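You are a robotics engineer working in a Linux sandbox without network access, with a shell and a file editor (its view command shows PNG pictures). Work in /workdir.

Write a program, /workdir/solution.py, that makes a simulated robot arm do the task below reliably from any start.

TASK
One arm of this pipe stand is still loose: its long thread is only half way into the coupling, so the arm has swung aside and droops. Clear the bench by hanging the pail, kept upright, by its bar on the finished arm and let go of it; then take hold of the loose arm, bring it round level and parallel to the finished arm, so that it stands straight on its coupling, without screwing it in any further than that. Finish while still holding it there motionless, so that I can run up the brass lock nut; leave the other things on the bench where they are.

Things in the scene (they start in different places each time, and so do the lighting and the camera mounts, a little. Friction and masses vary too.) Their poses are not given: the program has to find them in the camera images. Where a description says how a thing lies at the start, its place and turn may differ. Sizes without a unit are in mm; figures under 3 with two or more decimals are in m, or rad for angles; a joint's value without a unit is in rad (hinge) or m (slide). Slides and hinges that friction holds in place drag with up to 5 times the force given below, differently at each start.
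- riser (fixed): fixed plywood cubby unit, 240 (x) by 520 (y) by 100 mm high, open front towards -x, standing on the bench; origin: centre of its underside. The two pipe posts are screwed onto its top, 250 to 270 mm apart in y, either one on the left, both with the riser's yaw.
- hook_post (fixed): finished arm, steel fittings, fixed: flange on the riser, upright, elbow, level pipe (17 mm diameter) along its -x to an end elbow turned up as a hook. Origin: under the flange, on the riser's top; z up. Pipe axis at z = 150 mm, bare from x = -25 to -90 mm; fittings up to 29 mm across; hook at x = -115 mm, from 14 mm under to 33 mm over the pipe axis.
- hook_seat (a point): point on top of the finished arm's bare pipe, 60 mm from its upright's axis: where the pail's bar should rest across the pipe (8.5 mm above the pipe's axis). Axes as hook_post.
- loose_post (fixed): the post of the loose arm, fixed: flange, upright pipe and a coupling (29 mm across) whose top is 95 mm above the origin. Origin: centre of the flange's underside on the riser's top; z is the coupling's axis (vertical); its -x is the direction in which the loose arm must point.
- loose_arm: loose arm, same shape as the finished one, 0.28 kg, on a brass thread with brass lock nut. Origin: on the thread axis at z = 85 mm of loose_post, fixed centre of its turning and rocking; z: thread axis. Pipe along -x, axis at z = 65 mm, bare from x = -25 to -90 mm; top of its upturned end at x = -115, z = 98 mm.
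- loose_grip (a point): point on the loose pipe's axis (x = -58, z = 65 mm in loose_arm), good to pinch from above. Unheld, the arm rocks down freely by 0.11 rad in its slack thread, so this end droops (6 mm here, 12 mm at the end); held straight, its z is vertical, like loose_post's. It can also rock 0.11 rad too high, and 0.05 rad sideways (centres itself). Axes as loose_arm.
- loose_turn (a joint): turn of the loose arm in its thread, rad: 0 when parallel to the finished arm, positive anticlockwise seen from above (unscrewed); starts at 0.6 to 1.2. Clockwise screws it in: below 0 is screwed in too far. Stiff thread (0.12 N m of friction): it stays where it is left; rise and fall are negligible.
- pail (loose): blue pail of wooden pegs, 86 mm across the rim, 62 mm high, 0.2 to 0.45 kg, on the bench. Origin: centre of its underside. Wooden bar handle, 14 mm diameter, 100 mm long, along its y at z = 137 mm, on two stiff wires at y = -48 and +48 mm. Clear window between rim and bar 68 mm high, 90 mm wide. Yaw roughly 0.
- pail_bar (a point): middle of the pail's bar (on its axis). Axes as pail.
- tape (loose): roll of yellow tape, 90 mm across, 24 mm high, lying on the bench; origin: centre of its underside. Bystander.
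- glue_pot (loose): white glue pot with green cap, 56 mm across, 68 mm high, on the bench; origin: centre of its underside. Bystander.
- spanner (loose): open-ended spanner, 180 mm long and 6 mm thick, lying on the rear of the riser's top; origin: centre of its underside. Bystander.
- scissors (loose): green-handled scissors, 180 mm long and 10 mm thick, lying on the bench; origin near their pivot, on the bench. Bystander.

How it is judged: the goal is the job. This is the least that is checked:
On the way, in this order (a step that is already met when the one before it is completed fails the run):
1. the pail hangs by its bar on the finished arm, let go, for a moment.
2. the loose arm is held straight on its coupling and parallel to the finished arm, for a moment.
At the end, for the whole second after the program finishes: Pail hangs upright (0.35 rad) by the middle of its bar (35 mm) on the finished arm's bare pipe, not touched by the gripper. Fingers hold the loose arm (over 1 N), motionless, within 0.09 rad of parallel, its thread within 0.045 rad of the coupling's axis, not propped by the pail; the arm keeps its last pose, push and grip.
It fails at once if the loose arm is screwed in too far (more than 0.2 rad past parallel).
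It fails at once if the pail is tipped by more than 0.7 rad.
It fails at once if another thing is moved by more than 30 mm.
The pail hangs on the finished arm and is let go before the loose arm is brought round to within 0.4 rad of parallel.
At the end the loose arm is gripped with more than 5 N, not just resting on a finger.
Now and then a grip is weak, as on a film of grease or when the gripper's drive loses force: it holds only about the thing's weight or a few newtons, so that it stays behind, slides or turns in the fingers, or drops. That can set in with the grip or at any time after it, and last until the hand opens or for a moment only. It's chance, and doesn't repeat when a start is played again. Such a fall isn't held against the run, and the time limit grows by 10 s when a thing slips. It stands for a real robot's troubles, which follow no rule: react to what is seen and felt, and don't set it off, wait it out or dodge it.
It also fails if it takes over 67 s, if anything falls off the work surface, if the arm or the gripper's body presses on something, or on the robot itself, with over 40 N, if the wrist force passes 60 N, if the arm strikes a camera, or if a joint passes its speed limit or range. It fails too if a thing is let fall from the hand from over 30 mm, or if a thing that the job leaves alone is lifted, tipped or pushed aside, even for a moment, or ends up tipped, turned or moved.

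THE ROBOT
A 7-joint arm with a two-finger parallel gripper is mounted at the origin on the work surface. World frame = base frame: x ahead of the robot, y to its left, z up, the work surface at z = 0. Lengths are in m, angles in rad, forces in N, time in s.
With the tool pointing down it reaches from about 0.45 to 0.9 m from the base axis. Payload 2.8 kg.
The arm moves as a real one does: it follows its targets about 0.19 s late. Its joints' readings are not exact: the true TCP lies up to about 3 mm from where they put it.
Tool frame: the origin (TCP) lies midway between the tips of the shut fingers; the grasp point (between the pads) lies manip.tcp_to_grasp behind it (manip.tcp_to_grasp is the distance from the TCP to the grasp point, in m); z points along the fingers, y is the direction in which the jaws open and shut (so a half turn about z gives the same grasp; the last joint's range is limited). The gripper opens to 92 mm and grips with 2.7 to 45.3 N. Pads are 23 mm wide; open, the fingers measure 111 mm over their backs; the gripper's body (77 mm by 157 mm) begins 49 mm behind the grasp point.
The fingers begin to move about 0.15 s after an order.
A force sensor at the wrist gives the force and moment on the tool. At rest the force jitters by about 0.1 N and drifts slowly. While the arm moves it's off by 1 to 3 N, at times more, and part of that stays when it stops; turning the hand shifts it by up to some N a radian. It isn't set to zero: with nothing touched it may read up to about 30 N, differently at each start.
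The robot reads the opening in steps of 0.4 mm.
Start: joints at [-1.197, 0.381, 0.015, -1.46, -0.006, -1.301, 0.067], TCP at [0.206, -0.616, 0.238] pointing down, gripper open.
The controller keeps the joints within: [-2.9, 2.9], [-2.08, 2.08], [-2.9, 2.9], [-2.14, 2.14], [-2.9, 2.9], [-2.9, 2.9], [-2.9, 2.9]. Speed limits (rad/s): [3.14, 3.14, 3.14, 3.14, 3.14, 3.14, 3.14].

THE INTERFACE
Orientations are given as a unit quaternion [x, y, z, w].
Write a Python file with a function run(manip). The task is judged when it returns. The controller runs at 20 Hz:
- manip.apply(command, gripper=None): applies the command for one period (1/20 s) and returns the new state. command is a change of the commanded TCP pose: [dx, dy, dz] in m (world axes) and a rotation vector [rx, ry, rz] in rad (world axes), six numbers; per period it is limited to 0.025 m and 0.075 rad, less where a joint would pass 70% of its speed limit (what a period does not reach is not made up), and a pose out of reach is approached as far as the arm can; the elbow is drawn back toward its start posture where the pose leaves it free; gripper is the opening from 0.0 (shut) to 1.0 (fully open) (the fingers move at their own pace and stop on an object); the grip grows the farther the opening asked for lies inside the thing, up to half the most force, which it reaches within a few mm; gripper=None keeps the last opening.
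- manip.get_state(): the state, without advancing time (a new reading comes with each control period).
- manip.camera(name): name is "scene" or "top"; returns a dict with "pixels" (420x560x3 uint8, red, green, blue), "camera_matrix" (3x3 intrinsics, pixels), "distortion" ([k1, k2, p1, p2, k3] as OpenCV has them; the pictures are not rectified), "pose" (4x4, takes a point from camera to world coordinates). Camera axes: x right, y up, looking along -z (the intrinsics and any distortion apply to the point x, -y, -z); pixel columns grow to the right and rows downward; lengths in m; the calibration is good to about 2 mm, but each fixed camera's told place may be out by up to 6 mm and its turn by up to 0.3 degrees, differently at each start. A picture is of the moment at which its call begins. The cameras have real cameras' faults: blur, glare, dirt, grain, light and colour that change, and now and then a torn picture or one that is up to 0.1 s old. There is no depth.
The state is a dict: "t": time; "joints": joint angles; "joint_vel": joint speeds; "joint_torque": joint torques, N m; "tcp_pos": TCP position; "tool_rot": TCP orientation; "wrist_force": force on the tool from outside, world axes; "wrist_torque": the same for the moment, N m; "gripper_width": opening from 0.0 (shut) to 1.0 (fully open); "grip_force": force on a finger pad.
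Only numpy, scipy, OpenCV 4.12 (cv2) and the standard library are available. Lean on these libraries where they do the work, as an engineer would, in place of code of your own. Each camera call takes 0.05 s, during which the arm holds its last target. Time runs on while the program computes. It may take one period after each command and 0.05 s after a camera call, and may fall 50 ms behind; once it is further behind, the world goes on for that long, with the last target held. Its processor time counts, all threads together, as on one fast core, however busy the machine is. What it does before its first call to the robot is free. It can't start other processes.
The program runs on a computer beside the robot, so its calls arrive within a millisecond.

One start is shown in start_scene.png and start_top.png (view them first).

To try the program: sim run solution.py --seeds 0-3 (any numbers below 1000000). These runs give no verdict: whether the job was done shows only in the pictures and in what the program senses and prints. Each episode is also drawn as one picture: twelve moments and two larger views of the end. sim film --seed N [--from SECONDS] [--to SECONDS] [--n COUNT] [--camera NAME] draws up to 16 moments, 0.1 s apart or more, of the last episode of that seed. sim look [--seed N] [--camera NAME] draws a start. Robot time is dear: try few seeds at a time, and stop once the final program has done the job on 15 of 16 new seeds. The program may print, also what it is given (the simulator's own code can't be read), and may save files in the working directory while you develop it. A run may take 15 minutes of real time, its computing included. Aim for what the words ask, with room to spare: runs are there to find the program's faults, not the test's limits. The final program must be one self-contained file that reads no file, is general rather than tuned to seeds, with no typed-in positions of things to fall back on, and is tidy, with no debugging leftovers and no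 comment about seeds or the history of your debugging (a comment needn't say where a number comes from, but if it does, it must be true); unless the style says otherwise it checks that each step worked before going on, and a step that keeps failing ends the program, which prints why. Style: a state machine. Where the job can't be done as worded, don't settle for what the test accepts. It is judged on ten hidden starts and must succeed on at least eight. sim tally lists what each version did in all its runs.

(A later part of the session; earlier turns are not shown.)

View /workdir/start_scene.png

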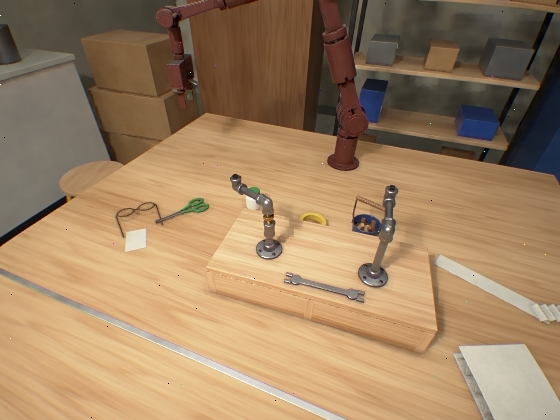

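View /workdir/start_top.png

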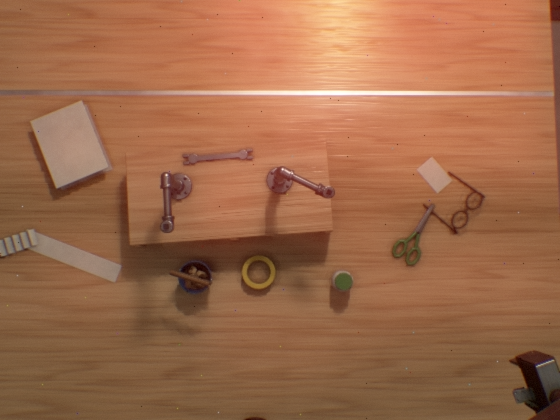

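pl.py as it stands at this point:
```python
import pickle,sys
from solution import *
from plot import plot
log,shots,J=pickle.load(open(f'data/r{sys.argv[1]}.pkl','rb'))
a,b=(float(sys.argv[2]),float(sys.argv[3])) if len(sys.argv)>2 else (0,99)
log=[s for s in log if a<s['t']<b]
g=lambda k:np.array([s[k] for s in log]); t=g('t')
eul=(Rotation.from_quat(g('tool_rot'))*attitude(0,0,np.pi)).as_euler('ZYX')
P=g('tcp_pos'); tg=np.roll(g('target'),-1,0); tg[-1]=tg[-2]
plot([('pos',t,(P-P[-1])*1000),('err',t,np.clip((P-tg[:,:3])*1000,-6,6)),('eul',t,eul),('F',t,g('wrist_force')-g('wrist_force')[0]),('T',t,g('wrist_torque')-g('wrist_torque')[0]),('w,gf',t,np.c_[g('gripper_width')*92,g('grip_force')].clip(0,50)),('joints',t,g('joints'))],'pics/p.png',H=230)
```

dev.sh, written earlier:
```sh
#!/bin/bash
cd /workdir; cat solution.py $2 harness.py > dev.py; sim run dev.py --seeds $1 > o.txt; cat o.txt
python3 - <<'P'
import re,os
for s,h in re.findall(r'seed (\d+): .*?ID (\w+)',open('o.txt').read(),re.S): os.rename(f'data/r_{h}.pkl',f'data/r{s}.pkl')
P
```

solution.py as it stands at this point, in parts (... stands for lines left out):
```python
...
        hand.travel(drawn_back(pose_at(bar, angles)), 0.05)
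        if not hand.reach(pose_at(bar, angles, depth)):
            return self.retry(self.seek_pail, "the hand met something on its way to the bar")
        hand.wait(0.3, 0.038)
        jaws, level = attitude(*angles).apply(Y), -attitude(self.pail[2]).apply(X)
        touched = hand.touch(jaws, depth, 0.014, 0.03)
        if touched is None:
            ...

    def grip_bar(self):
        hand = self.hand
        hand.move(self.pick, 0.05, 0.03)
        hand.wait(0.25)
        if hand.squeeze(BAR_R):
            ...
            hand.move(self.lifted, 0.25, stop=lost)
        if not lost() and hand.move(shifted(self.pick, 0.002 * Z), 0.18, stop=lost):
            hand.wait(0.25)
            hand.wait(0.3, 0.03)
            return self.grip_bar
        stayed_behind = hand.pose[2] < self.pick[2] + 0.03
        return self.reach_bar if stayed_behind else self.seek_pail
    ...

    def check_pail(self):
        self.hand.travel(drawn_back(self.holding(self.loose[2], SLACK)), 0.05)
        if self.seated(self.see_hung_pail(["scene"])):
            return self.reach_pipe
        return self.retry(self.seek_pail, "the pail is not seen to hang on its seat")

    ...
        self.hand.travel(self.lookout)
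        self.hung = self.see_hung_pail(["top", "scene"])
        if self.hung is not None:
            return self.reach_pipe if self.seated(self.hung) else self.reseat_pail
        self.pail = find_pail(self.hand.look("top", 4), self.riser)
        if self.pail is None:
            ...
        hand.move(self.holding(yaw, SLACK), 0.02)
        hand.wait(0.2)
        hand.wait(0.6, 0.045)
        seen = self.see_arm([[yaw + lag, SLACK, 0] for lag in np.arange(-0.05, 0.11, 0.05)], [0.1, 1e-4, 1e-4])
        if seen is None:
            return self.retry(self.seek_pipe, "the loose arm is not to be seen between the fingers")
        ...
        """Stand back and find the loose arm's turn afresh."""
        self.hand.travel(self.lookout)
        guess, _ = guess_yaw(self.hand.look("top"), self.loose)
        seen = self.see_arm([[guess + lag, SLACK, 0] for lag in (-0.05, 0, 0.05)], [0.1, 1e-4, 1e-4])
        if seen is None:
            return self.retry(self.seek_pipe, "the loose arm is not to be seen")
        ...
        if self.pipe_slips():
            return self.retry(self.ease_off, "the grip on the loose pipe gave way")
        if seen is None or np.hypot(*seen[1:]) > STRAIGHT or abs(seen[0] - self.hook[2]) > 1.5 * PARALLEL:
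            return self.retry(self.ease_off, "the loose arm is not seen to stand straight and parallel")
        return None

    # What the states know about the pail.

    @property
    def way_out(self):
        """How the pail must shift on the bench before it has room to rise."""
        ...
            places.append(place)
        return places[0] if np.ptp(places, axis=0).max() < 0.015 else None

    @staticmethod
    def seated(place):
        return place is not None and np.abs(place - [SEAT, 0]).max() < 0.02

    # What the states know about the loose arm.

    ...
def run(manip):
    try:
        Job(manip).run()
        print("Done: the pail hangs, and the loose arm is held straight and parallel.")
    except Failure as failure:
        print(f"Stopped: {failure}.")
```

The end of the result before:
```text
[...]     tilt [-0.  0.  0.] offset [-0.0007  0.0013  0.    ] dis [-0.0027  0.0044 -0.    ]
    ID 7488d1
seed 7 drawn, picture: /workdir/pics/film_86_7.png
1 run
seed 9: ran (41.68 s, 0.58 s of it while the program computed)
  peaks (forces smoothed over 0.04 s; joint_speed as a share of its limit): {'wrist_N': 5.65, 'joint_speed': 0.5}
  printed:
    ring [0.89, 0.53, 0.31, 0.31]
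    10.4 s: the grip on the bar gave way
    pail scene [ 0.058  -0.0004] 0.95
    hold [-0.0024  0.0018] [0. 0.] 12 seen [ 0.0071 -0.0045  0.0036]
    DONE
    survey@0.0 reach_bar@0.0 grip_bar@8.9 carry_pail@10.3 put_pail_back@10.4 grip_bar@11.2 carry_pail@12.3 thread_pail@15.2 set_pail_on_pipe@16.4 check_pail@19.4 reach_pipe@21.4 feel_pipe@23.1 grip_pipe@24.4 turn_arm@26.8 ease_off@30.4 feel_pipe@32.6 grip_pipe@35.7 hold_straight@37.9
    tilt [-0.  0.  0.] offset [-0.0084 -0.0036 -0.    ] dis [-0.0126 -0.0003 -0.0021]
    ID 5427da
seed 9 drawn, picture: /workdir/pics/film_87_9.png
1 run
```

```bash
cd /workdir; F='^    (arm|feel|rest)'; ./dev.sh 6 f_drop2.py | grep -vE "$F"; sim film --seed 130 --from 8 --to 18 --n 12
cat > summ.py <<'E'
import pickle,sys,itertools
from solution import *
for s in sys.argv[1:]:
    log,_,J=pickle.load(open(f'data/r{s}.pkl','rb')); o=[]
    for n,g in itertools.groupby(log,lambda l:l['name']):
        g=list(g); F=np.array([l['wrist_force'] for l in g])
        if n in('reach_bar','draw_pail_out','carry_pail','thread_pail','set_pail_on_pipe','check_pail','reach_pipe'):
            T=np.array([l['wrist_torque'] for l in g]); o.append('%s %.1f/%.2f'%(n[:7],np.abs(np.diff(F,axis=0)).max(),np.abs(np.diff(T,axis=0)).max()))
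        if n=='after': o.append('move %.2fmm v %.3f gf %.1f'%(1000*np.ptp([l['tcp_pos'] for l in g],axis=0).max(),np.abs([l['joint_vel'] for l in g]).max(),min(l['grip_force'] for l in g)))
    print(s,' '.join(o),'j4 %.2f'%min(l['joints'][3] for l in log))
E
python3 summ.py 130 135 110 111 125 9 12
```

```text
seed 6: ran (53.89 s, 0.59 s of it while the program computed)
  peaks (forces smoothed over 0.04 s; joint_speed as a share of its limit): {'wrist_N': 10.56, 'joint_speed': 0.45}
  printed:
    ring [0.88, 0.31, 0.32, 0.24]
    12.2 s: the grip on the bar gave way
    pail top [0.0902 0.0183] 0.12
    ring [0.89, 0.27, 0.28, 0.26]
    pail scene [0.0563 0.0012] 0.98
    hold [-0.002   0.0021] [0. 0.] 12 seen [ 0.0048 -0.0087 -0.0099]
    DONE
    survey@0.0 reach_bar@0.0 grip_bar@9.1 carry_pail@10.5 put_pail_back@12.2 seek_pail@12.2 reach_bar@16.0 grip_bar@23.1 carry_pail@24.5 thread_pail@26.8 set_pail_on_pipe@28.0 check_pail@30.9 reach_pipe@32.9 feel_pipe@34.5 grip_pipe@36.0 turn_arm@38.5 ease_off@42.5 feel_pipe@44.7 grip_pipe@47.9 hold_straight@50.1
    tilt [-0.  0.  0.] offset [0.0001 0.0011 0.    ] dis [ 0.0029  0.0017 -0.0007]
    ID 7b2b9a
seed 6 drawn, picture: /workdir/pics/film_88_6.png
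1 run
picture: /workdir/pics/part_1_130.png
130 reach_b 2.2/0.10 draw_pa 1.4/0.12 carry_p 2.5/0.35 thread_ 1.7/0.08 set_pai 4.2/0.13 check_p 2.2/0.05 reach_p 1.0/0.03 move 0.12mm v 0.005 gf 22.6 j4 -2.08
135 reach_b 1.7/0.08 carry_p 1.8/0.10 thread_ 1.3/0.21 set_pai 1.7/0.18 check_p 1.9/0.13 reach_p 1.3/0.02 move 0.12mm v 0.006 gf 22.7 j4 -2.09
110 reach_b 2.6/0.08 carry_p 1.3/0.08 thread_ 1.3/0.04 set_pai 1.3/0.19 check_p 2.5/0.11 reach_p 1.0/0.03 move 0.10mm v 0.007 gf 22.7 j4 -2.06
111 reach_b 1.9/0.07 draw_pa 0.9/0.05 carry_p 1.2/0.06 thread_ 1.0/0.03 set_pai 1.5/0.20 check_p 2.0/0.07 reach_p 1.0/0.02 move 0.12mm v 0.005 gf 22.7 j4 -2.00
125 reach_b 2.5/0.15 carry_p 2.3/0.19 thread_ 1.3/0.11 set_pai 2.2/0.37 check_p 1.8/0.04 reach_p 1.1/0.03 move 0.14mm v 0.005 gf 22.6 j4 -2.11
Traceback (most recent call last):
  File "/workdir/summ.py", line 8, in <module>
    T=np.array([l['wrist_torque'] for l in g]); o.append('%s %.1f/%.2f'%(n[:7],np.abs(np.diff(F,axis=0)).max(),np.abs(np.diff(T,axis=0)).max()))
                                                                               ~~~~~~~~~~~~~~~~~~~~~~~~~~~~~^^
ValueError: zero-size array to reduction operation maximum which has no identity
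```

View /workdir/pics/part_1_130.png

```bash
cd /workdir; python3 pl.py 130 8 19
```

View /workdir/pics/p.png

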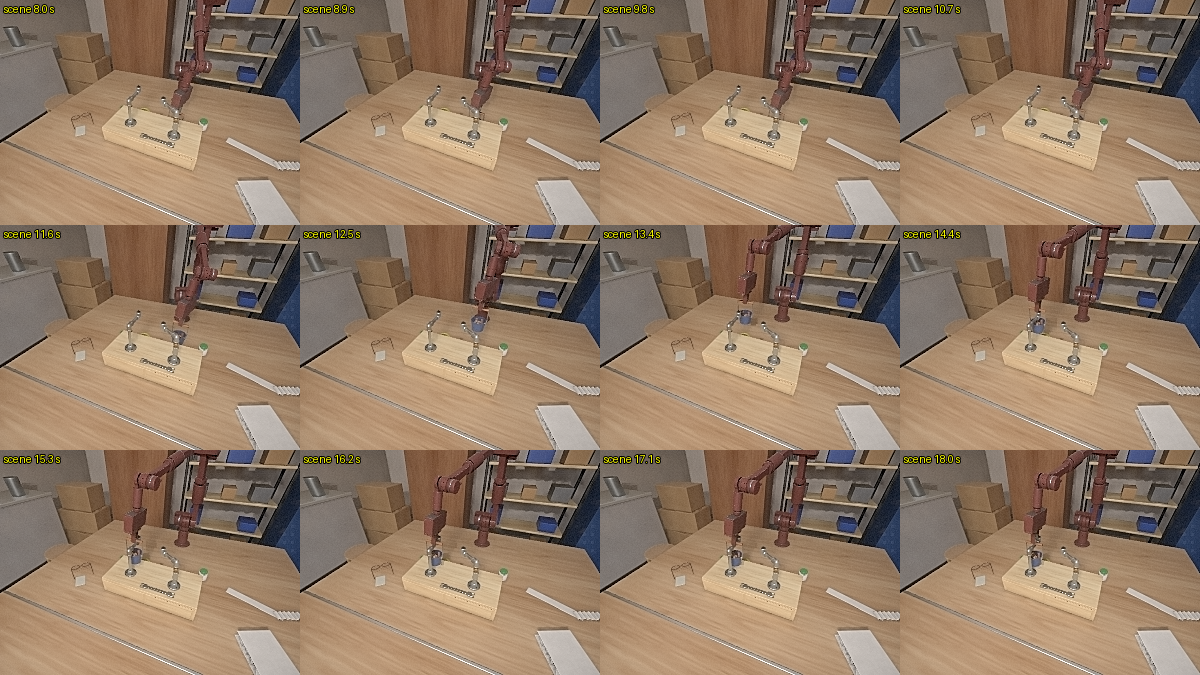

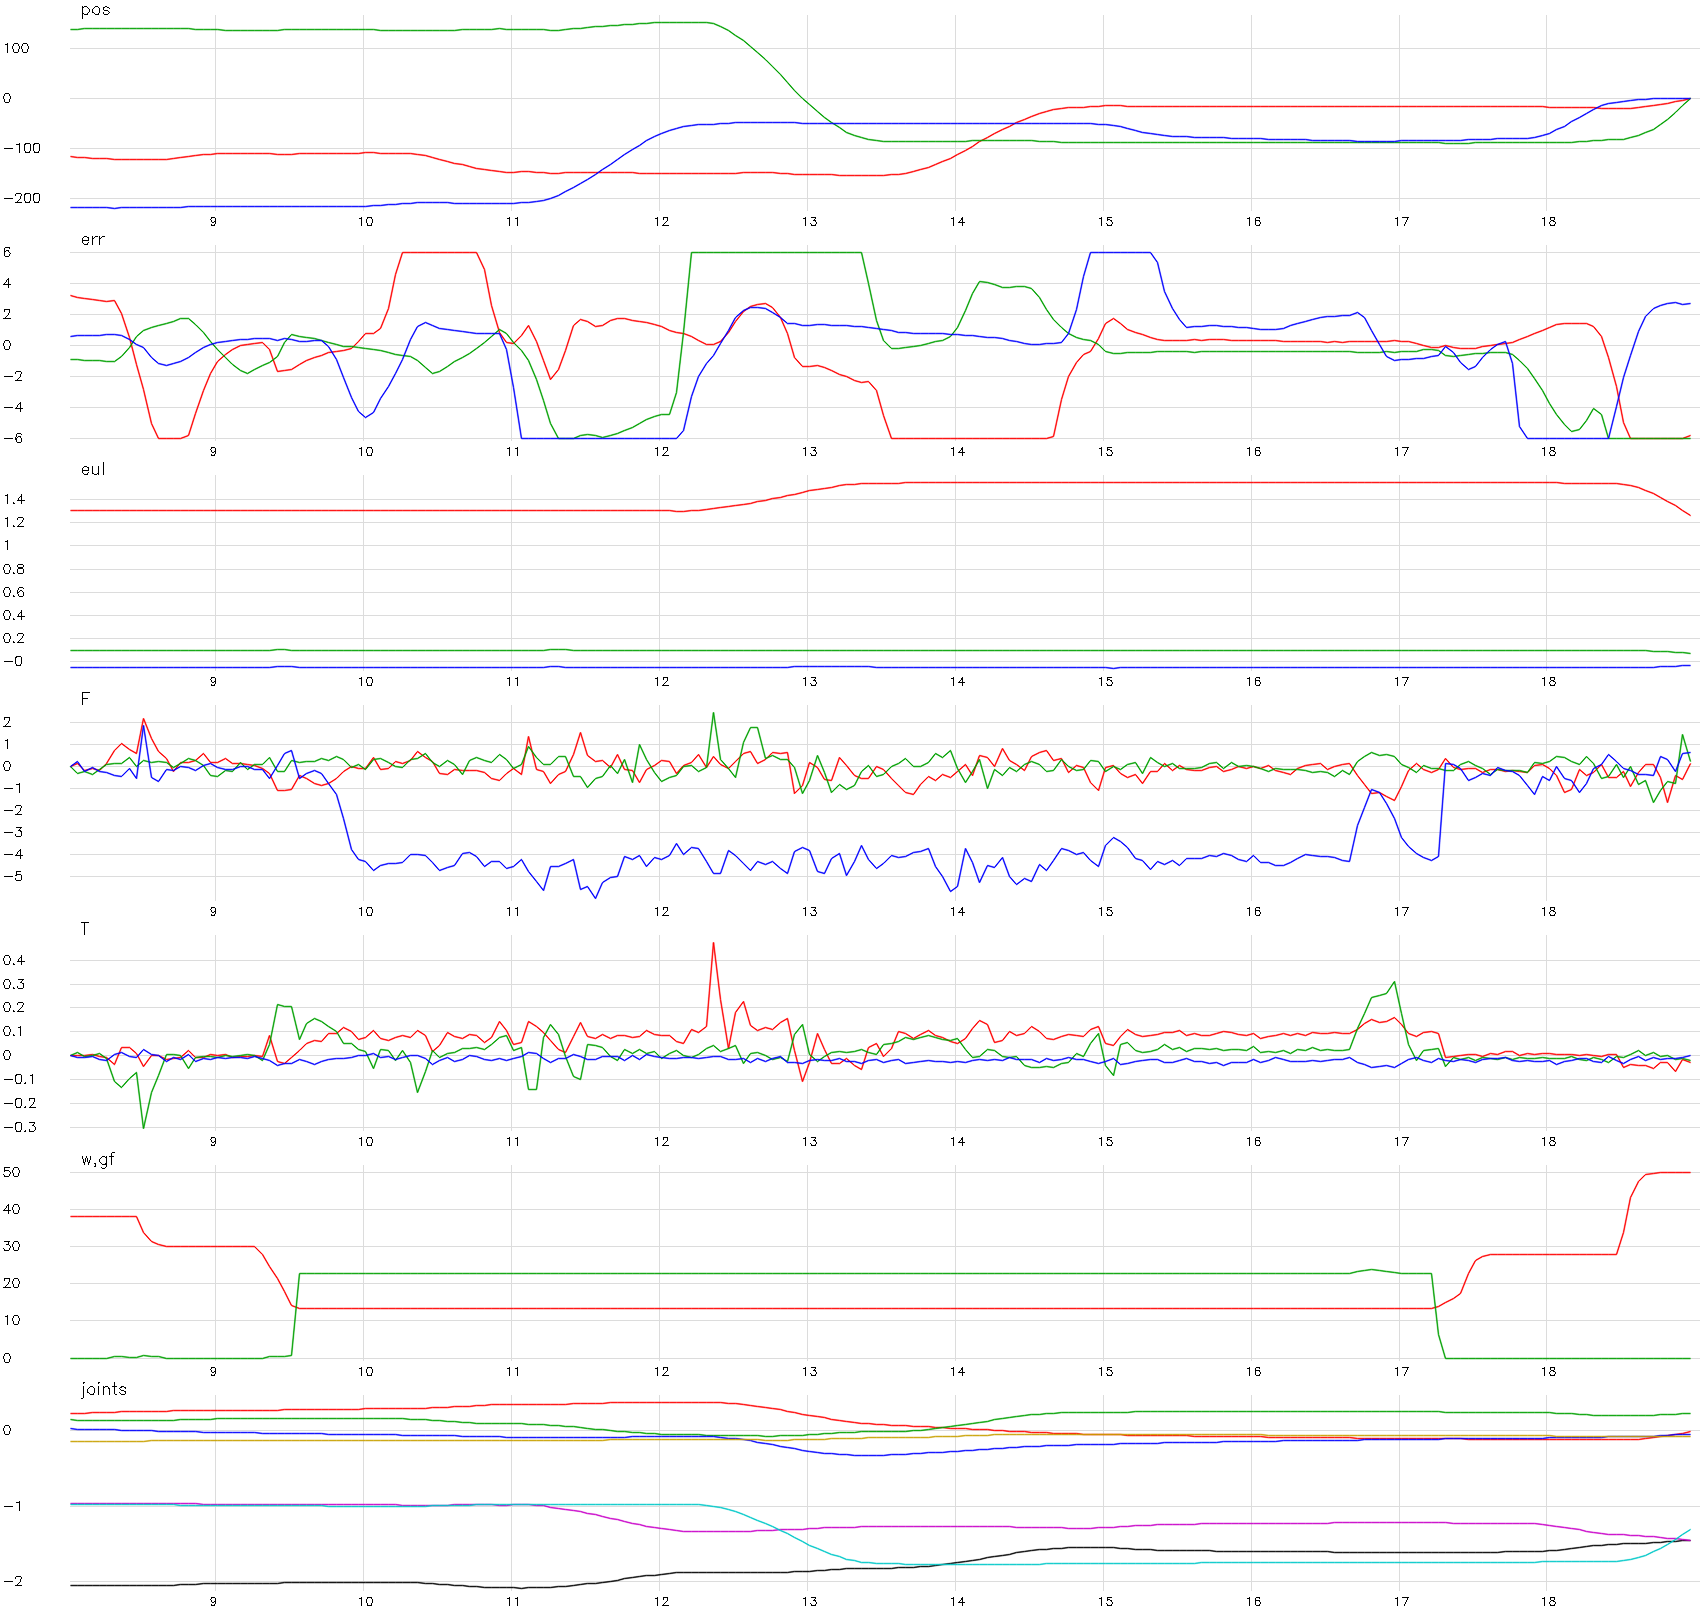

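```bash
cd /workdir; python3 - <<'E'
s=open('solution.py').read()
def rep(a,b):
    global s
    assert s.count(a)==1,a
    s=s.replace(a,b)
s=''.join(l for l in s.splitlines(True) if '# DEV' not in l)
rep("hand.move(self.pick, 0.05, 0.03)","hand.move(self.pick, 0.05, 0.038)")
rep("hand.wait(0.3, 0.03)\n","hand.wait(0.3, 0.038)\n")
rep("np.arange(-0.05, 0.11, 0.05)], [0.1, 1e-4, 1e-4])","np.arange(-1, 5) * 0.05], UNHELD)")
rep("(-0.05, 0, 0.05)], [0.1, 1e-4, 1e-4])","(-0.05, 0, 0.05)], UNHELD)")
rep("TRIES = 4\n","UNHELD = [0.1, 1e-4, 1e-4]  # how unsure an unheld arm's yaw, droop and lean are\nTRIES = 4\n")
rep('''        if self.seated(self.see_hung_pail(["scene"])):
''','''        self.hung = self.see_hung_pail(["scene"])
        if self.seated:
''')
rep("if self.seated(self.hung) else","if self.seated else")
rep('''    @staticmethod
    def seated(place):
        return place is not None and np.abs(place - [SEAT, 0]).max() < 0.02
''','''    @property
    def seated(self):
        return self.hung is not None and np.abs(self.hung - [SEAT, 0]).max() < 0.02
''')
rep('''straight and parallel")
        return None
''','''straight and parallel")
        print(f"Done. As seen, the pail hangs {1000 * np.linalg.norm(self.hung - [SEAT, 0]):.0f} mm from its seat; "
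              f"the loose arm is {seen[0] - self.hook[2]:+.3f} rad from parallel and "
              f"{np.hypot(*seen[1:]):.3f} rad from straight, held with {hand.state['grip_force']:.0f} N.")
        return None
''')
rep('''        print("Done: the pail hangs, and the loose arm is held straight and parallel.")
''','')
open('solution.py','w').write(s)
E
cat solution.py; awk 'length>115' solution.py
```

```text
"""Hang the pail on the finished arm, then bring the loose arm round and hold it straight.

The cameras find the things to a few mm; a light touch with a finger pad does the rest.
Units are m, rad, N and s unless a comment says otherwise.
"""
from collections import Counter
from itertools import product

import cv2
import numpy as np
from scipy.ndimage import map_coordinates
from scipy.optimize import least_squares
from scipy.spatial.transform import Rotation

cv2.setNumThreads(1)
X, Y, Z = np.eye(3)

# The things.
RISER_TOP = 0.100
PIPE_Z = 0.250              # axis of a level arm, above the bench
PIPE_R = 0.0085
HOOK_TOP = PIPE_Z + 0.033
HOOK_BOTTOM = PIPE_Z - 0.014
SEAT = 0.060                # from the finished arm's upright to where the bar rests
PIVOT_Z = 0.185             # the loose arm turns and rocks about this height
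LOOSE_GRIP = np.array([-0.058, 0.0, 0.065])     # from the pivot
SLACK = 0.11                # unheld, the loose arm droops this far
BAR_Z = 0.137
BAR_R = 0.007
RIM_Z = 0.062
HUNG_Z = PIPE_Z + PIPE_R + BAR_R - BAR_Z        # underside of the hanging pail

# The robot and its cameras.
PERIOD = 0.05
START_TCP = [0.206, -0.616, 0.238]              # what the arm is commanded to at the start
FULL_OPENING = 0.092
SHOULDER_Z = 0.21
WRIST_TO_TCP = 0.295
WRIST_NEAREST = 0.485       # to the shoulder, with 20 mm to spare before the elbow's stop
FIRM_GRIP = 19.0            # a sound grip reads about 22
LIGHT_TOUCH = 0.03
FRINGE = {"top": 0.0023, "scene": 0.0015}       # the lenses draw red larger and blue smaller

# The plan.
TRAVEL_Z = 0.34             # fingertips clear everything
STAND_OFF = 0.195           # the pail passes this far in front of the posts
PIPE_DEPTH = 0.014          # pipe axis behind the fingertips
PIPE_PITCH = 0.15           # the hand leans toward the post, so the top camera sees the arm's end
PAD_SAG = 0.005             # the arm hangs this much below the pads' lead, rad
PARALLEL = 0.035            # the most turn that counts as parallel
STRAIGHT = 0.028            # the most tilt that counts as straight
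UNHELD = [0.1, 1e-4, 1e-4]  # how unsure an unheld arm's yaw, droop and lean are
TRIES = 4


class Failure(Exception):
    """A step cannot be done; the message says why."""


def attitude(yaw, pitch=0.0, roll=0.0):
    return Rotation.from_euler("ZYX", [yaw, pitch, roll])


def turned(points, yaws):
    """One copy of the points for each yaw."""
    return np.einsum("nij,...j->n...i", Rotation.from_euler("z", yaws[:, None]).as_matrix(), points)


def ease(share):
    return share * share * (3 - 2 * share)


# ------------------------------------------------------------------------------------ shapes

def cylinder(start, end, radius, end_radius=None):
    """Points on both rims of a cylinder or cone along x or z, given in mm."""
    start, end = np.array(start, float), np.array(end, float)
    across = np.cross(Y, end - start) / np.linalg.norm(end - start)
    angles = np.linspace(0, 2 * np.pi, 24, endpoint=False)[:, None]
    ring = np.cos(angles) * Y + np.sin(angles) * across
    return np.vstack([start + radius * ring, end + (end_radius or radius) * ring]) / 1000


def box(xs, ys, zs):
    """Corners of a box given in mm."""
    return np.array([(x, y, z) for x in xs for y in ys for z in zs]) / 1000


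# Lists of convex solids: an arm about its pivot, the hand about the TCP with z up,
# the others about their origins.
ARM = [cylinder((0, 0, 39), (0, 0, 44), 14), cylinder((0, 0, 44), (0, 0, 65), 12),
       cylinder((0, 0, 65), (0, 0, 75), 12, 7), cylinder((0, 0, 65), (-21, 0, 65), 12),
       cylinder((-21, 0, 65), (-25, 0, 65), 14), cylinder((-25, 0, 65), (-90, 0, 65), 8.5),
       cylinder((-90, 0, 65), (-94, 0, 65), 14), cylinder((-94, 0, 65), (-115, 0, 65), 12),
       cylinder((-115, 0, 65), (-115, 0, 55), 12, 7), cylinder((-115, 0, 65), (-115, 0, 86), 12),
       cylinder((-115, 0, 86), (-115, 0, 90), 14), cylinder((-115, 0, 90), (-115, 0, 98), 5)]
FLANGE = cylinder((0, 0, 0), (0, 0, 4), 34.5)
HOOK_POST = [FLANGE, cylinder((0, 0, 0), (0, 0, 130), 8.5)]
LOOSE_POST = [FLANGE, cylinder((0, 0, 0), (0, 0, 60), 8.5), cylinder((0, 0, 57), (0, 0, 95), 13.3)]
RISER = box((-141, 100), (-260, 260), (90, 100))    # its top, about the middle between the posts
PAIL = cylinder((0, 0, 0), (0, 0, 62), 33, 43)
HAND = [box((-14, 14), (-26, 26), (-2, 60)), box((-26, 26), (-82, 82), (55, 160)),
        box((-58, 0), (-22, 22), (55, 120)), box((-45, 45), (-45, 160), (160, 400))]
HAND_BODY = HAND[1:3]


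def arm_solids(post, yaw, droop=0.0, lean=0.0):
    matrix = attitude(yaw, -droop, lean).as_matrix().T
    return [solid @ matrix + [*post[:2], PIVOT_Z] for solid in ARM]


def post_solids(solids, post):
    return [solid + [*post[:2], RISER_TOP] for solid in solids]


# ------------------------------------------------------------------------------------ seeing

CELL = 0.003
GRID = np.stack(np.meshgrid(np.arange(0.25, 1.05, CELL), np.arange(-0.6, 0.6, CELL), [0.0],
                            indexing="ij"), -1)[:, :, 0]


class View:
    """The mean of a few pictures from one camera, with its geometry."""

    def __init__(self, shots, fringe):
        self.matrix, self.distortion = shots[0]["camera_matrix"], shots[0]["distortion"]
        pose = np.asarray(shots[0]["pose"])
        self.place = pose[:3, 3]
        self.axes = pose[:3, :3] * [1, -1, -1]
        mean = sum(shot["pixels"].astype(np.float32) for shot in shots) / len(shots)
        height, width = mean.shape[:2]
        for channel, scale in ((0, 1 - fringe), (2, 1 + fringe)):
            zoom = cv2.getRotationMatrix2D(((width - 1) / 2, (height - 1) / 2), 0, scale)
            mean[..., channel] = cv2.warpAffine(mean[..., channel], zoom, (width, height),
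                                                flags=cv2.INTER_CUBIC, borderMode=cv2.BORDER_REPLICATE)
        self.log = np.log(np.maximum(mean, 0) + 6)
        # Steel and the pail are bluer than the wood round them, in any light.
        blue = self.log[..., 2] - (self.log[..., 0] + self.log[..., 1]) / 2
        coded = np.clip(blue * 100 + 170, 0, 255).astype(np.uint8)
        self.blue = blue - (cv2.medianBlur(coded, 51).astype(np.float32) - 169.5) / 100
        # Their rims are darker too, which places an edge more exactly than colour alone.
        self.edge = self.blue - 0.5 * self.log[..., 1]

    def project(self, points):
        local = (np.asarray(points) - self.place) @ self.axes
        xy = local[..., :2] / local[..., 2:]
        r2 = (xy ** 2).sum(-1, keepdims=True)
        k1, k2, _, _, k3 = self.distortion
        xy = xy * (1 + r2 * (k1 + r2 * (k2 + r2 * k3)))
        return xy * np.diag(self.matrix)[:2] + self.matrix[:2, 2]

    def plan(self, image, z):
        """The image as a map, on GRID, of the level plane at height z."""
        return cv2.remap(image, self.project(GRID + z * Z).astype(np.float32), None, cv2.INTER_LINEAR)

    def covered(self, solids):
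        """A mask of the pixels that the solids cover."""
        mask = np.zeros(self.blue.shape, np.uint8)
        for solid in solids:
            cv2.fillConvexPoly(mask, cv2.convexHull(np.round(self.project(solid) * 16).astype(np.int32)),
                               1, shift=4)
        return mask


def sample(image, pixels):
    return map_coordinates(image, [pixels[..., 1], pixels[..., 0]], order=1, mode="nearest")


def radii(reach):
    """Distance of each cell of a square patch from its middle."""
    steps = np.arange(-int(reach / CELL), int(reach / CELL) + 1) * CELL
    return np.hypot(*np.meshgrid(steps, steps))


def peaks(score, count):
    """The best few places on GRID, well apart, each with its score."""
    score = score.copy()
    for _ in range(count):
        row, column = np.unravel_index(score.argmax(), score.shape)
        yield GRID[row, column, :2], score[row, column]
        cv2.circle(score, (int(column), int(row)), int(0.05 / CELL), -1, -1)


class Outline:
    """Points along the outline of some solids in a view, less what others may hide."""

    def __init__(self, view, solids, hiding=()):
        self.view = view
        covered = view.covered([*solids, *hiding])
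        parts, offset = [], 0
        for solid in solids:
            pixels = view.project(solid)
            order = cv2.convexHull(pixels.astype(np.float32), returnPoints=False).ravel()
            after = np.roll(order, -1)
            sides = pixels[after] - pixels[order]
            lengths = np.linalg.norm(sides, axis=1)
            ends = np.cumsum(lengths)
            along = np.arange(0.5, ends[-1], 1.2)
            k = np.searchsorted(ends, along)
            share = (1 - (ends[k] - along) / lengths[k])[:, None]
            normals = sides[k, ::-1] * [1, -1] / lengths[k, None]
            free = sample(covered, pixels[order[k]] + share * sides[k] + 2 * normals) == 0
            parts.append([part[free] for part in (order[k] + offset, after[k] + offset, share, normals)])
            offset += len(pixels)
        self.first, self.second, self.share, self.normals = map(np.concatenate, zip(*parts))

    def pixels(self, solids):
        pixels = self.view.project(np.vstack(solids))
        return pixels[self.first] + self.share * (pixels[self.second] - pixels[self.first])

    def find_edges(self, solids, reach):
        """Look across the outline, reach pixels each way, for the picture's edge."""
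        image = self.view.blue if reach > 3 else self.view.edge
        steps = np.arange(-reach, reach + 0.01, 0.25)
        pixels, normals = self.pixels(solids), self.normals[:, None]
        probes = pixels[:, None] + steps[:, None] * normals
        drop = sample(image, probes - 0.7 * normals) - sample(image, probes + 0.7 * normals)
        peak = drop.max(1)
        crest = np.maximum(drop - 0.75 * peak[:, None], 0) + 1e-9
        self.edges = pixels + (crest @ steps / crest.sum(1))[:, None] * self.normals
        self.weights = np.clip(peak / 0.15, 0, 1) * (peak > np.maximum(drop[:, 0], drop[:, -1]))

    def misses(self, solids):
        return ((self.pixels(solids) - self.edges) * self.normals).sum(1)


def fit_outline(views, model, start, spread, reaches, hiding=()):
    """Fit model(parameters) -> solids to the views, expecting parameters within spread of start.

    model may also depend on the number of the view, its second argument. Returns the parameters
    and the share of the outline that lies on an edge in the picture.
    """
    best = start = np.asarray(start, float)
    spread = np.asarray(spread, float)
    for reach in reaches:
        outlines = [Outline(view, model(best, n), hiding) for n, view in enumerate(views)]
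        for n, outline in enumerate(outlines):
            outline.find_edges(model(best, n), reach)
        weights = np.concatenate([outline.weights for outline in outlines])

        def misses(parameters):
            return np.concatenate([o.misses(model(parameters, n)) for n, o in enumerate(outlines)])

        best = least_squares(lambda p: np.r_[weights * misses(p), 0.5 * (p - start) / spread], best,
                             loss="soft_l1", f_scale=0.5, x_scale=spread, max_nfev=5).x
    return best, np.sum((np.abs(misses(best)) < 1.2) & (weights > 0.3)) / max(len(weights), 1)


def guess_yaw(top, post):
    """Rough yaw of the arm on a post, and how clearly it stands out."""
    yaws = np.arange(-0.8, 2.0, 0.03)
    along, across = np.meshgrid(np.linspace(-0.12, -0.04, 17), [-0.024, -0.003, 0.003, 0.024])
    arm = np.stack([along, across, np.full_like(along, PIPE_Z)], -1)
    blue = np.clip(sample(top.blue, top.project(turned(arm, yaws) + [*post[:2], 0])), -0.1, 0.4)
    ridge = (blue[:, 1:3] - blue[:, [0, 3]]).mean((1, 2))
    return yaws[ridge.argmax()], ridge.max()


def guess_posts(top, scene):
    """Rough (x, y, yaw of its arm) of the finished post and of the loose one, or None."""
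    disc = (radii(0.048) < 0.033).astype(np.float32)
    plans = [np.pad(view.plan(np.clip(view.blue, 0, 0.4), RISER_TOP + 0.004), len(disc) // 2)
             for view in (top, scene)]
    flanges = [cv2.matchTemplate(plan, disc, cv2.TM_CCOEFF_NORMED) for plan in plans]
    score = flanges[0] + cv2.dilate(flanges[1], np.ones((11, 11)))      # the cameras disagree a little
    found = []
    for place, flange in peaks(score, 6):
        yaw, ridge = guess_yaw(top, place)
        found.append((flange + 2.5 * ridge, np.r_[place, yaw]))
    pairs = [(score_a + score_b, a, b) for score_a, a in found for score_b, b in found
             if 0.22 < np.linalg.norm(a[:2] - b[:2]) < 0.30 and 0.35 < b[2] - a[2] < 1.45]
    return max(pairs, key=lambda pair: pair[0])[1:] if pairs else None


def find_stand(top, scene):
    """Both posts as the top camera places them, and how far the scene camera disagrees; or None."""
    def model(p, n):
        solids = (post_solids(HOOK_POST, p[0:2]) + arm_solids(p[0:2], p[2])
                  + post_solids(LOOSE_POST, p[3:5]) + arm_solids(p[3:5], p[5], SLACK))
        return [solid + n * p[6:9] for solid in solids]

    guess = guess_posts(top, scene)
    if guess is None:
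        return None
    p, seen = fit_outline([top, scene], model, [*guess[0], *guess[1], 0, 0, 0],
                          [0.01, 0.01, 0.1] * 2 + [0.01, 0.01, 0.002], (6, 4, 2, 1.5))
    return (p[0:3], p[3:6], p[6:9]) if seen > 0.65 else None


def find_pail(top, riser):
    """(x, y, yaw) of a pail that stands upright on the bench, maybe partly under the riser; or None."""
    blue = top.plan(np.clip(top.blue, -0.1, 0.6), RIM_Z - 0.008)
    visible = top.plan(1 - top.covered([riser]), RIM_Z - 0.008).astype(np.float32)
    radius = radii(0.057)
    means, shares = [], []
    for zone in (np.abs(radius - 0.039) < 0.004, radius < 0.03, np.abs(radius - 0.052) < 0.005):
        kernel = zone / zone.sum()
        shares.append(cv2.filter2D(visible, -1, kernel))
        means.append(cv2.filter2D(blue * visible, -1, kernel) / np.maximum(shares[-1], 0.4))
    # The rim is bluer than both the pegs inside it and the bench outside.
    score = (means[0] - np.maximum(means[1], means[2])) * (shares[0] > 0.35)
    fits = [fit_outline([top], lambda p, n: [PAIL + [*p, 0]], guess, [0.01, 0.01], (3.5, 2), [riser])
            for guess, ring in peaks(score, 4) if ring > 0.06]
    place, seen = max(fits, key=lambda fit: fit[1], default=(None, 0))
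    if seen < 0.55:
        return None
    # Of the two yaws half a turn apart, take the one that keeps the last joint in its range.
    yaws = np.arctan2(place[1], place[0]) + np.arange(1.2 - np.pi, 1.2, 0.02)
    across, along = np.meshgrid([-0.0105, -0.003, 0.003, 0.0105], np.linspace(-0.046, 0.046, 40))
    bar = np.stack([across, along, np.full_like(along, BAR_Z)], -1)
    # The bar is a stripe that is redder and brighter than what lies on both sides of it.
    stripe = sample(top.log[..., 0] - 0.5 * top.log[..., 2], top.project(turned(bar, yaws) + [*place, 0]))
    contrast = np.clip(stripe[..., 1:3] - stripe[..., [0, 3]], -0.3, 0.3).mean((1, 2))
< truncated lines 315-537 >
..._slips)
                and hand.move(self.carrying(STAND_OFF, self.threading_z), 0.25, stop=self.bar_slips)
                and hand.wait(0.15, stop=self.bar_slips)):
            return self.thread_pail
        return self.retry(self.put_pail_back, "the grip on the bar gave way")

    def put_pail_back(self):
        hand = self.hand

        def lost():
            return not hand.has(BAR_R)

        if hand.target[2] > self.lifted[2] - 0.002 and not lost():
            hand.move(self.lifted, 0.25, stop=lost)
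        if not lost() and hand.move(shifted(self.pick, 0.002 * Z), 0.18, stop=lost):
            hand.wait(0.25)
            hand.wait(0.3, 0.038)
            return self.grip_bar
        stayed_behind = hand.pose[2] < self.pick[2] + 0.03
        return self.reach_bar if stayed_behind else self.seek_pail

    def thread_pail(self):
        """Pass the pail's window over the hook."""
        hand = self.hand
        unloaded = hand.force

        def trouble():
            return np.linalg.norm((hand.force - unloaded)[:2]) > 4.5 or not hand.has(BAR_R)

        if hand.move(self.carrying(SEAT, self.threading_z), 0.14, stop=trouble):
            return self.set_pail_on_pipe
        if not hand.has(BAR_R):
            return self.retry(self.seek_pail, "the pail fell from the fingers at the hook")
        hand.move(self.carrying(STAND_OFF, self.threading_z), 0.14)
        return self.retry(self.put_pail_back, "the pail caught on the hook")

    def set_pail_on_pipe(self):
        hand = self.hand
        hand.wait(0.1)
        hand.move(self.carrying(SEAT, PIPE_Z + PIPE_R + self.tips_below_bar + 0.005), 0.07)
        hand.wait(0.25)
        laden = hand.force[2]
        for _ in range(36):
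            hand.step(shifted(hand.target, -0.0004 * Z))
            if hand.force[2] - laden > 1.5 or not hand.has(BAR_R):
                break
        else:
            raise Failure("the pipe is not felt under the bar")
        hand.move(shifted(hand.target, (hand.pose[2] + 0.001 - hand.target[2]) * Z))
        for opening in np.linspace(2 * BAR_R - 0.003, 2 * BAR_R + 0.004, 6):
            hand.step(hand.target, opening)
        hand.move(shifted(hand.target, 0.003 * Z), opening=0.028)
        hand.wait(0.2)
        return self.check_pail

    def check_pail(self):
        self.hand.travel(drawn_back(self.holding(self.loose[2], SLACK)), 0.05)
        self.hung = self.see_hung_pail(["scene"])
        if self.seated:
            return self.reach_pipe
        return self.retry(self.seek_pail, "the pail is not seen to hang on its seat")

    def seek_pail(self):
        """Stand back and see where the pail has got to."""
        self.hand.travel(self.lookout)
        self.hung = self.see_hung_pail(["top", "scene"])
        if self.hung is not None:
            return self.reach_pipe if self.seated else self.reseat_pail
        self.pail = find_pail(self.hand.look("top", 4), self.riser)
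        if self.pail is None:
            return self.retry(self.seek_pail, "the pail is not seen on the arm, nor upright on the bench")
        return self.reach_bar

    def reseat_pail(self):
        """Take a pail that hangs off its seat by one end of its bar, clear of pipe and hook."""
        hand = self.hand
        ahead, aside = self.hung
        self.slant, self.bar_aside = Rotation.identity(), np.copysign(0.031, aside) - aside
        grasp = shifted(self.carrying(ahead, HUNG_Z + BAR_Z), attitude(self.hook[2]).apply(aside * Y))
        hand.travel(drawn_back(grasp), 0.05)
        if not (hand.reach(grasp) and hand.squeeze(BAR_R)):
            return self.retry(self.seek_pail, "no firm grip on the hanging pail's bar")
        hand.move(shifted(grasp, 0.011 * Z), 0.04)
        return self.set_pail_on_pipe

    # States: the loose arm.

    def reach_pipe(self):
        hand = self.hand
        grasp = self.holding(self.loose[2], SLACK)
        if np.abs(hand.target - drawn_back(grasp)).max() > 0.01:
            hand.travel(drawn_back(grasp), 0.05)
        if hand.reach(grasp):
            return self.feel_pipe
        return self.retry(self.seek_pipe, "the hand met something on its way to the loose pipe")

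    def feel_pipe(self):
        """Find by touch where the unheld pipe lies sideways: there its thread does not lean."""
        hand, yaw = self.hand, self.loose[2]
        side = attitude(yaw).apply(Y)
        hand.wait(0.35, 0.029 if self.parallel else 0.04)
        room = hand.width / 2 - PIPE_R
        speed, senses = (0.006, (1, -1)) if self.parallel else (0.012, (1,))
        places = []
        for sense in senses:
            if places:
                hand.move(shifted(hand.target, 1.3 * room * sense * side), 0.03)
            touched = hand.touch(sense * side, PIPE_DEPTH, speed, 2 * room + 0.008)
            if touched is None:
                return self.retry(self.seek_pipe, "the fingers did not find the loose pipe")
            places.append((touched - self.pivot) @ side - sense * room)
        self.offset = self.offset + np.mean(places) * side
        return self.grip_pipe

    def grip_pipe(self):
        """Pinch the drooping pipe and raise it through the slack until it is level."""
        hand, yaw = self.hand, self.loose[2]
        hand.move(self.holding(yaw, SLACK), 0.03)
        hand.wait(0.35)
        if not hand.squeeze(PIPE_R):
            return self.retry(self.ease_off, "no firm grip on the loose pipe")
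        self.felt_level = self.felt_tilt()[0] - SLACK - PAD_SAG
        if not hand.follow(lambda share: self.holding(yaw, SLACK - share * (SLACK + PAD_SAG)), 0.8,
                           stop=self.pipe_slips):
            return self.retry(self.ease_off, "the grip on the loose pipe gave way")
        return self.hold_straight if self.parallel else self.turn_arm

    def turn_arm(self):
        """Swing the hand round to parallel, then on by as much as the pipe is seen to lag in the pads."""
        goal = self.hook[2] + 0.008
        sense = np.sign(goal - self.loose[2])
        if self.swing_to(goal):
            seen = self.see_arm([[goal - sense * lag, 0, 0] for lag in (0.02, 0.07)], [0.05, 0.05, 0.05])
            if seen is None or self.swing_to(goal + sense * np.clip(sense * (goal - seen[0]), 0, 0.08)):
                self.loose[2] = goal
                return self.ease_off
        self.loose[2] = self.hand.target[3]
        return self.retry(self.ease_off, "the grip on the loose pipe gave way")

    def ease_off(self):
        """Lower the arm and open the fingers round it: it centres itself, and its turn can be seen."""
        hand, yaw = self.hand, self.loose[2]
        hand.move(self.holding(yaw, SLACK), 0.02)
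        hand.wait(0.2)
        hand.wait(0.6, 0.045)
        seen = self.see_arm([[yaw + lag, SLACK, 0] for lag in np.arange(-1, 5) * 0.05], UNHELD)
        if seen is None:
            return self.retry(self.seek_pipe, "the loose arm is not to be seen between the fingers")
        self.loose[2] = seen[0]
        hand.move(self.holding(self.loose[2], SLACK), 0.03)
        return self.feel_pipe if self.parallel else self.retry(self.feel_pipe, "the arm is not yet parallel")

    def seek_pipe(self):
        """Stand back and find the loose arm's turn afresh."""
        self.hand.travel(self.lookout)
        guess, _ = guess_yaw(self.hand.look("top"), self.loose)
        seen = self.see_arm([[guess + lag, SLACK, 0] for lag in (-0.05, 0, 0.05)], UNHELD)
        if seen is None:
            return self.retry(self.seek_pipe, "the loose arm is not to be seen")
        self.loose[2] = seen[0]
        return self.reach_pipe

    def hold_straight(self):
        """Trim the hand until the arm is straight and still, then confirm that with the cameras."""
        hand, yaw = self.hand, self.loose[2]
        trim, steady = np.zeros(2), 0
        hand.wait(0.3)
        for _ in range(60):
            miss = self.felt_tilt() - [self.felt_level, 0]
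            steady = steady + 1 if np.abs(miss).max() < 0.006 else 0
            if not steady:
                trim = np.clip(trim - 0.08 * miss, -0.04, 0.04)
            hand.step(self.holding(yaw, trim[0] - PAD_SAG, trim[1]))
            if steady >= 12 or self.pipe_slips():
                break
        seen = self.see_arm([[yaw, droop, 0] for droop in (0, SLACK / 2, SLACK)], [0.01, 0.1, 0.1])
        hand.step(hand.target)
        if self.pipe_slips():
            return self.retry(self.ease_off, "the grip on the loose pipe gave way")
        if seen is None or np.hypot(*seen[1:]) > STRAIGHT or abs(seen[0] - self.hook[2]) > 1.5 * PARALLEL:
            return self.retry(self.ease_off, "the loose arm is not seen to stand straight and parallel")
        print(f"Done. As seen, the pail hangs {1000 * np.linalg.norm(self.hung - [SEAT, 0]):.0f} mm from its seat; "
              f"the loose arm is {seen[0] - self.hook[2]:+.3f} rad from parallel and "
              f"{np.hypot(*seen[1:]):.3f} rad from straight, held with {hand.state['grip_force']:.0f} N.")
        return None

    # What the states know about the pail.

    @property
    def way_out(self):
        """How the pail must shift on the bench before it has room to rise."""
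        back = -attitude(self.hook[2]).apply(X)
        return back * max(STAND_OFF - (np.r_[self.pail[:2], 0] - self.middle) @ back, 0)

    @property
    def lifted(self):
        return drawn_back(self.pick, self.pick[2] + self.threading_z - BAR_Z)

    def bar_slips(self):
        return not self.hand.holds(BAR_R)

    def slant_for_bar(self):
        """The least slant of the hand that reaches the bar and keeps the hand's body off both arms."""
        arms = np.vstack(arm_solids(self.hook, self.hook[2]) + arm_solids(self.loose, self.loose[2], SLACK))
        bar = np.r_[self.pail[:2], BAR_Z]
        from_bar = np.vstack([arms - bar - share * self.way_out for share in (0, 0.33, 0.67, 1)])
        from_bar = from_bar[np.hypot(*from_bar.T[:2]) < 0.2]
        slants = product(np.arange(-5, 7) / 20, np.arange(-13, 14) / 20)
        for slant in sorted(slants, key=np.linalg.norm):
            frame = attitude(self.pail[2] + np.pi / 2) * Rotation.from_euler("XY", slant)
            wrist = bar + self.offset + self.way_out + (WRIST_TO_TCP - 0.01) * frame.apply(Z)
            if np.linalg.norm(wrist - SHOULDER_Z * Z) < WRIST_NEAREST:
                continue
            local = from_bar @ frame.as_matrix()
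            beside = [(local - np.clip(local, part.min(0), part.max(0)))[:, :2] for part in HAND_BODY]
            if np.linalg.norm(beside, axis=2).min(initial=1) > 0.011:
                return Rotation.from_euler("XY", slant)
        raise Failure("the pail stands where the hand cannot get at its bar")

    def across_bar(self, yaw):
        """The hand's angles for pinching the bar of a pail that has this yaw."""
        return self.slant.as_euler("ZYX") + [yaw + np.pi / 2, 0, 0]

    @property
    def bar_depth(self):
        """How far behind the fingertips the bar's axis is held."""
        return 0.0105 - 0.004 * self.slant.magnitude()

    @property
    def tips_below_bar(self):
        """How far the fingers' lowest corner lies below the bar's axis."""
        return np.abs(self.slant.as_matrix()[2]) @ [0.0115, BAR_R + 0.004, self.bar_depth]

    @property
    def threading_z(self):
        """The bar's height that leaves the hook as much room under the fingers as over the rim."""
        return (HOOK_TOP + self.tips_below_bar + HOOK_BOTTOM + BAR_Z - RIM_Z) / 2

    def carrying(self, ahead, bar_z):
        """The pose that holds the bar square across the finished arm's line, ahead of its upright."""
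        bar = np.r_[self.hook[:2], 0] + self.offset + attitude(self.hook[2]).apply([-ahead, self.bar_aside, bar_z])
        return pose_at(bar, self.across_bar(self.hook[2]), self.bar_depth)

    def see_hung_pail(self, cameras):
        """How far ahead of the finished arm's upright, and aside of its pipe, the pail hangs; or None."""
        frame, places = attitude(self.hook[2]), []
        for name in cameras:
            post = np.r_[self.hook[:2], 0] + self.disagreement * (name == "scene")
            stand = post_solids(HOOK_POST, post) + arm_solids(post, self.hook[2])
            view = self.hand.look(name)
            fits = [fit_outline([view], lambda p, n: [PAIL + post + frame.apply([-p[0], p[1], HUNG_Z])],
                                [ahead, 0], [0.02, 0.02], (8, 3.5, 2), stand) for ahead in (SEAT, SEAT + 0.03)]
            place, seen = max(fits, key=lambda fit: fit[1])
            if seen < 0.55:
                return None
            places.append(place)
        return places[0] if np.ptp(places, axis=0).max() < 0.015 else None

    @property
    def seated(self):
        return self.hung is not None and np.abs(self.hung - [SEAT, 0]).max() < 0.02

    # What the states know about the loose arm.

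    @property
    def pivot(self):
        return np.r_[self.loose[:2], PIVOT_Z] + self.offset

    @property
    def parallel(self):
        return abs(self.loose[2] - self.hook[2]) < PARALLEL

    def holding(self, yaw, droop, lean=0.0):
        """The hand's pose that goes with this attitude of the loose arm."""
        grip = self.pivot + attitude(yaw, -droop, lean).apply(LOOSE_GRIP)
        return pose_at(grip, [yaw, PIPE_PITCH - droop, lean], PIPE_DEPTH)

    def pipe_slips(self):
        return not self.hand.holds(PIPE_R)

    def felt_tilt(self):
        """(droop, lean) of the loose arm, going by where the pads are."""
        x, y, z = attitude(self.loose[2]).inv().apply(self.hand.point(PIPE_DEPTH) - self.pivot)
        return np.array([np.arctan2(-x, z) - np.arctan2(-LOOSE_GRIP[0], LOOSE_GRIP[2]), -y / z])

    def swing_to(self, yaw):
        """Take the hand, and the level arm in it, round the post. False if the grip gives way."""
        hand, start = self.hand, self.hand.target[3]
        return (hand.follow(lambda share: self.holding(start + share * (yaw - start), -PAD_SAG),
                            0.4 + abs(yaw - start) / 0.42, stop=self.pipe_slips)
                and hand.wait(0.35, stop=self.pipe_slips))

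    def see_arm(self, guesses, spread):
        """The loose arm's (yaw, droop, lean) from what the cameras see of it past the hand, or None."""
        hand = self.hand
        views = [hand.look("top"), hand.look("scene")]
        hiding = [attitude(*hand.pose[3:]).apply(solid) + hand.pose[:3] - self.offset for solid in HAND]

        def model(p, n):
            return [solid + n * self.disagreement for solid in arm_solids(self.loose, *p)]

        fits = [fit_outline(views, model, guess, spread, (2, 1.5, 1.5), hiding) for guess in guesses]
        angles, seen = max(fits, key=lambda fit: fit[1])
        return angles if seen > 0.6 else None


def run(manip):
    try:
        Job(manip).run()
    except Failure as failure:
        print(f"Stopped: {failure}.")
        print(f"Done. As seen, the pail hangs {1000 * np.linalg.norm(self.hung - [SEAT, 0]):.0f} mm from its seat; "
```

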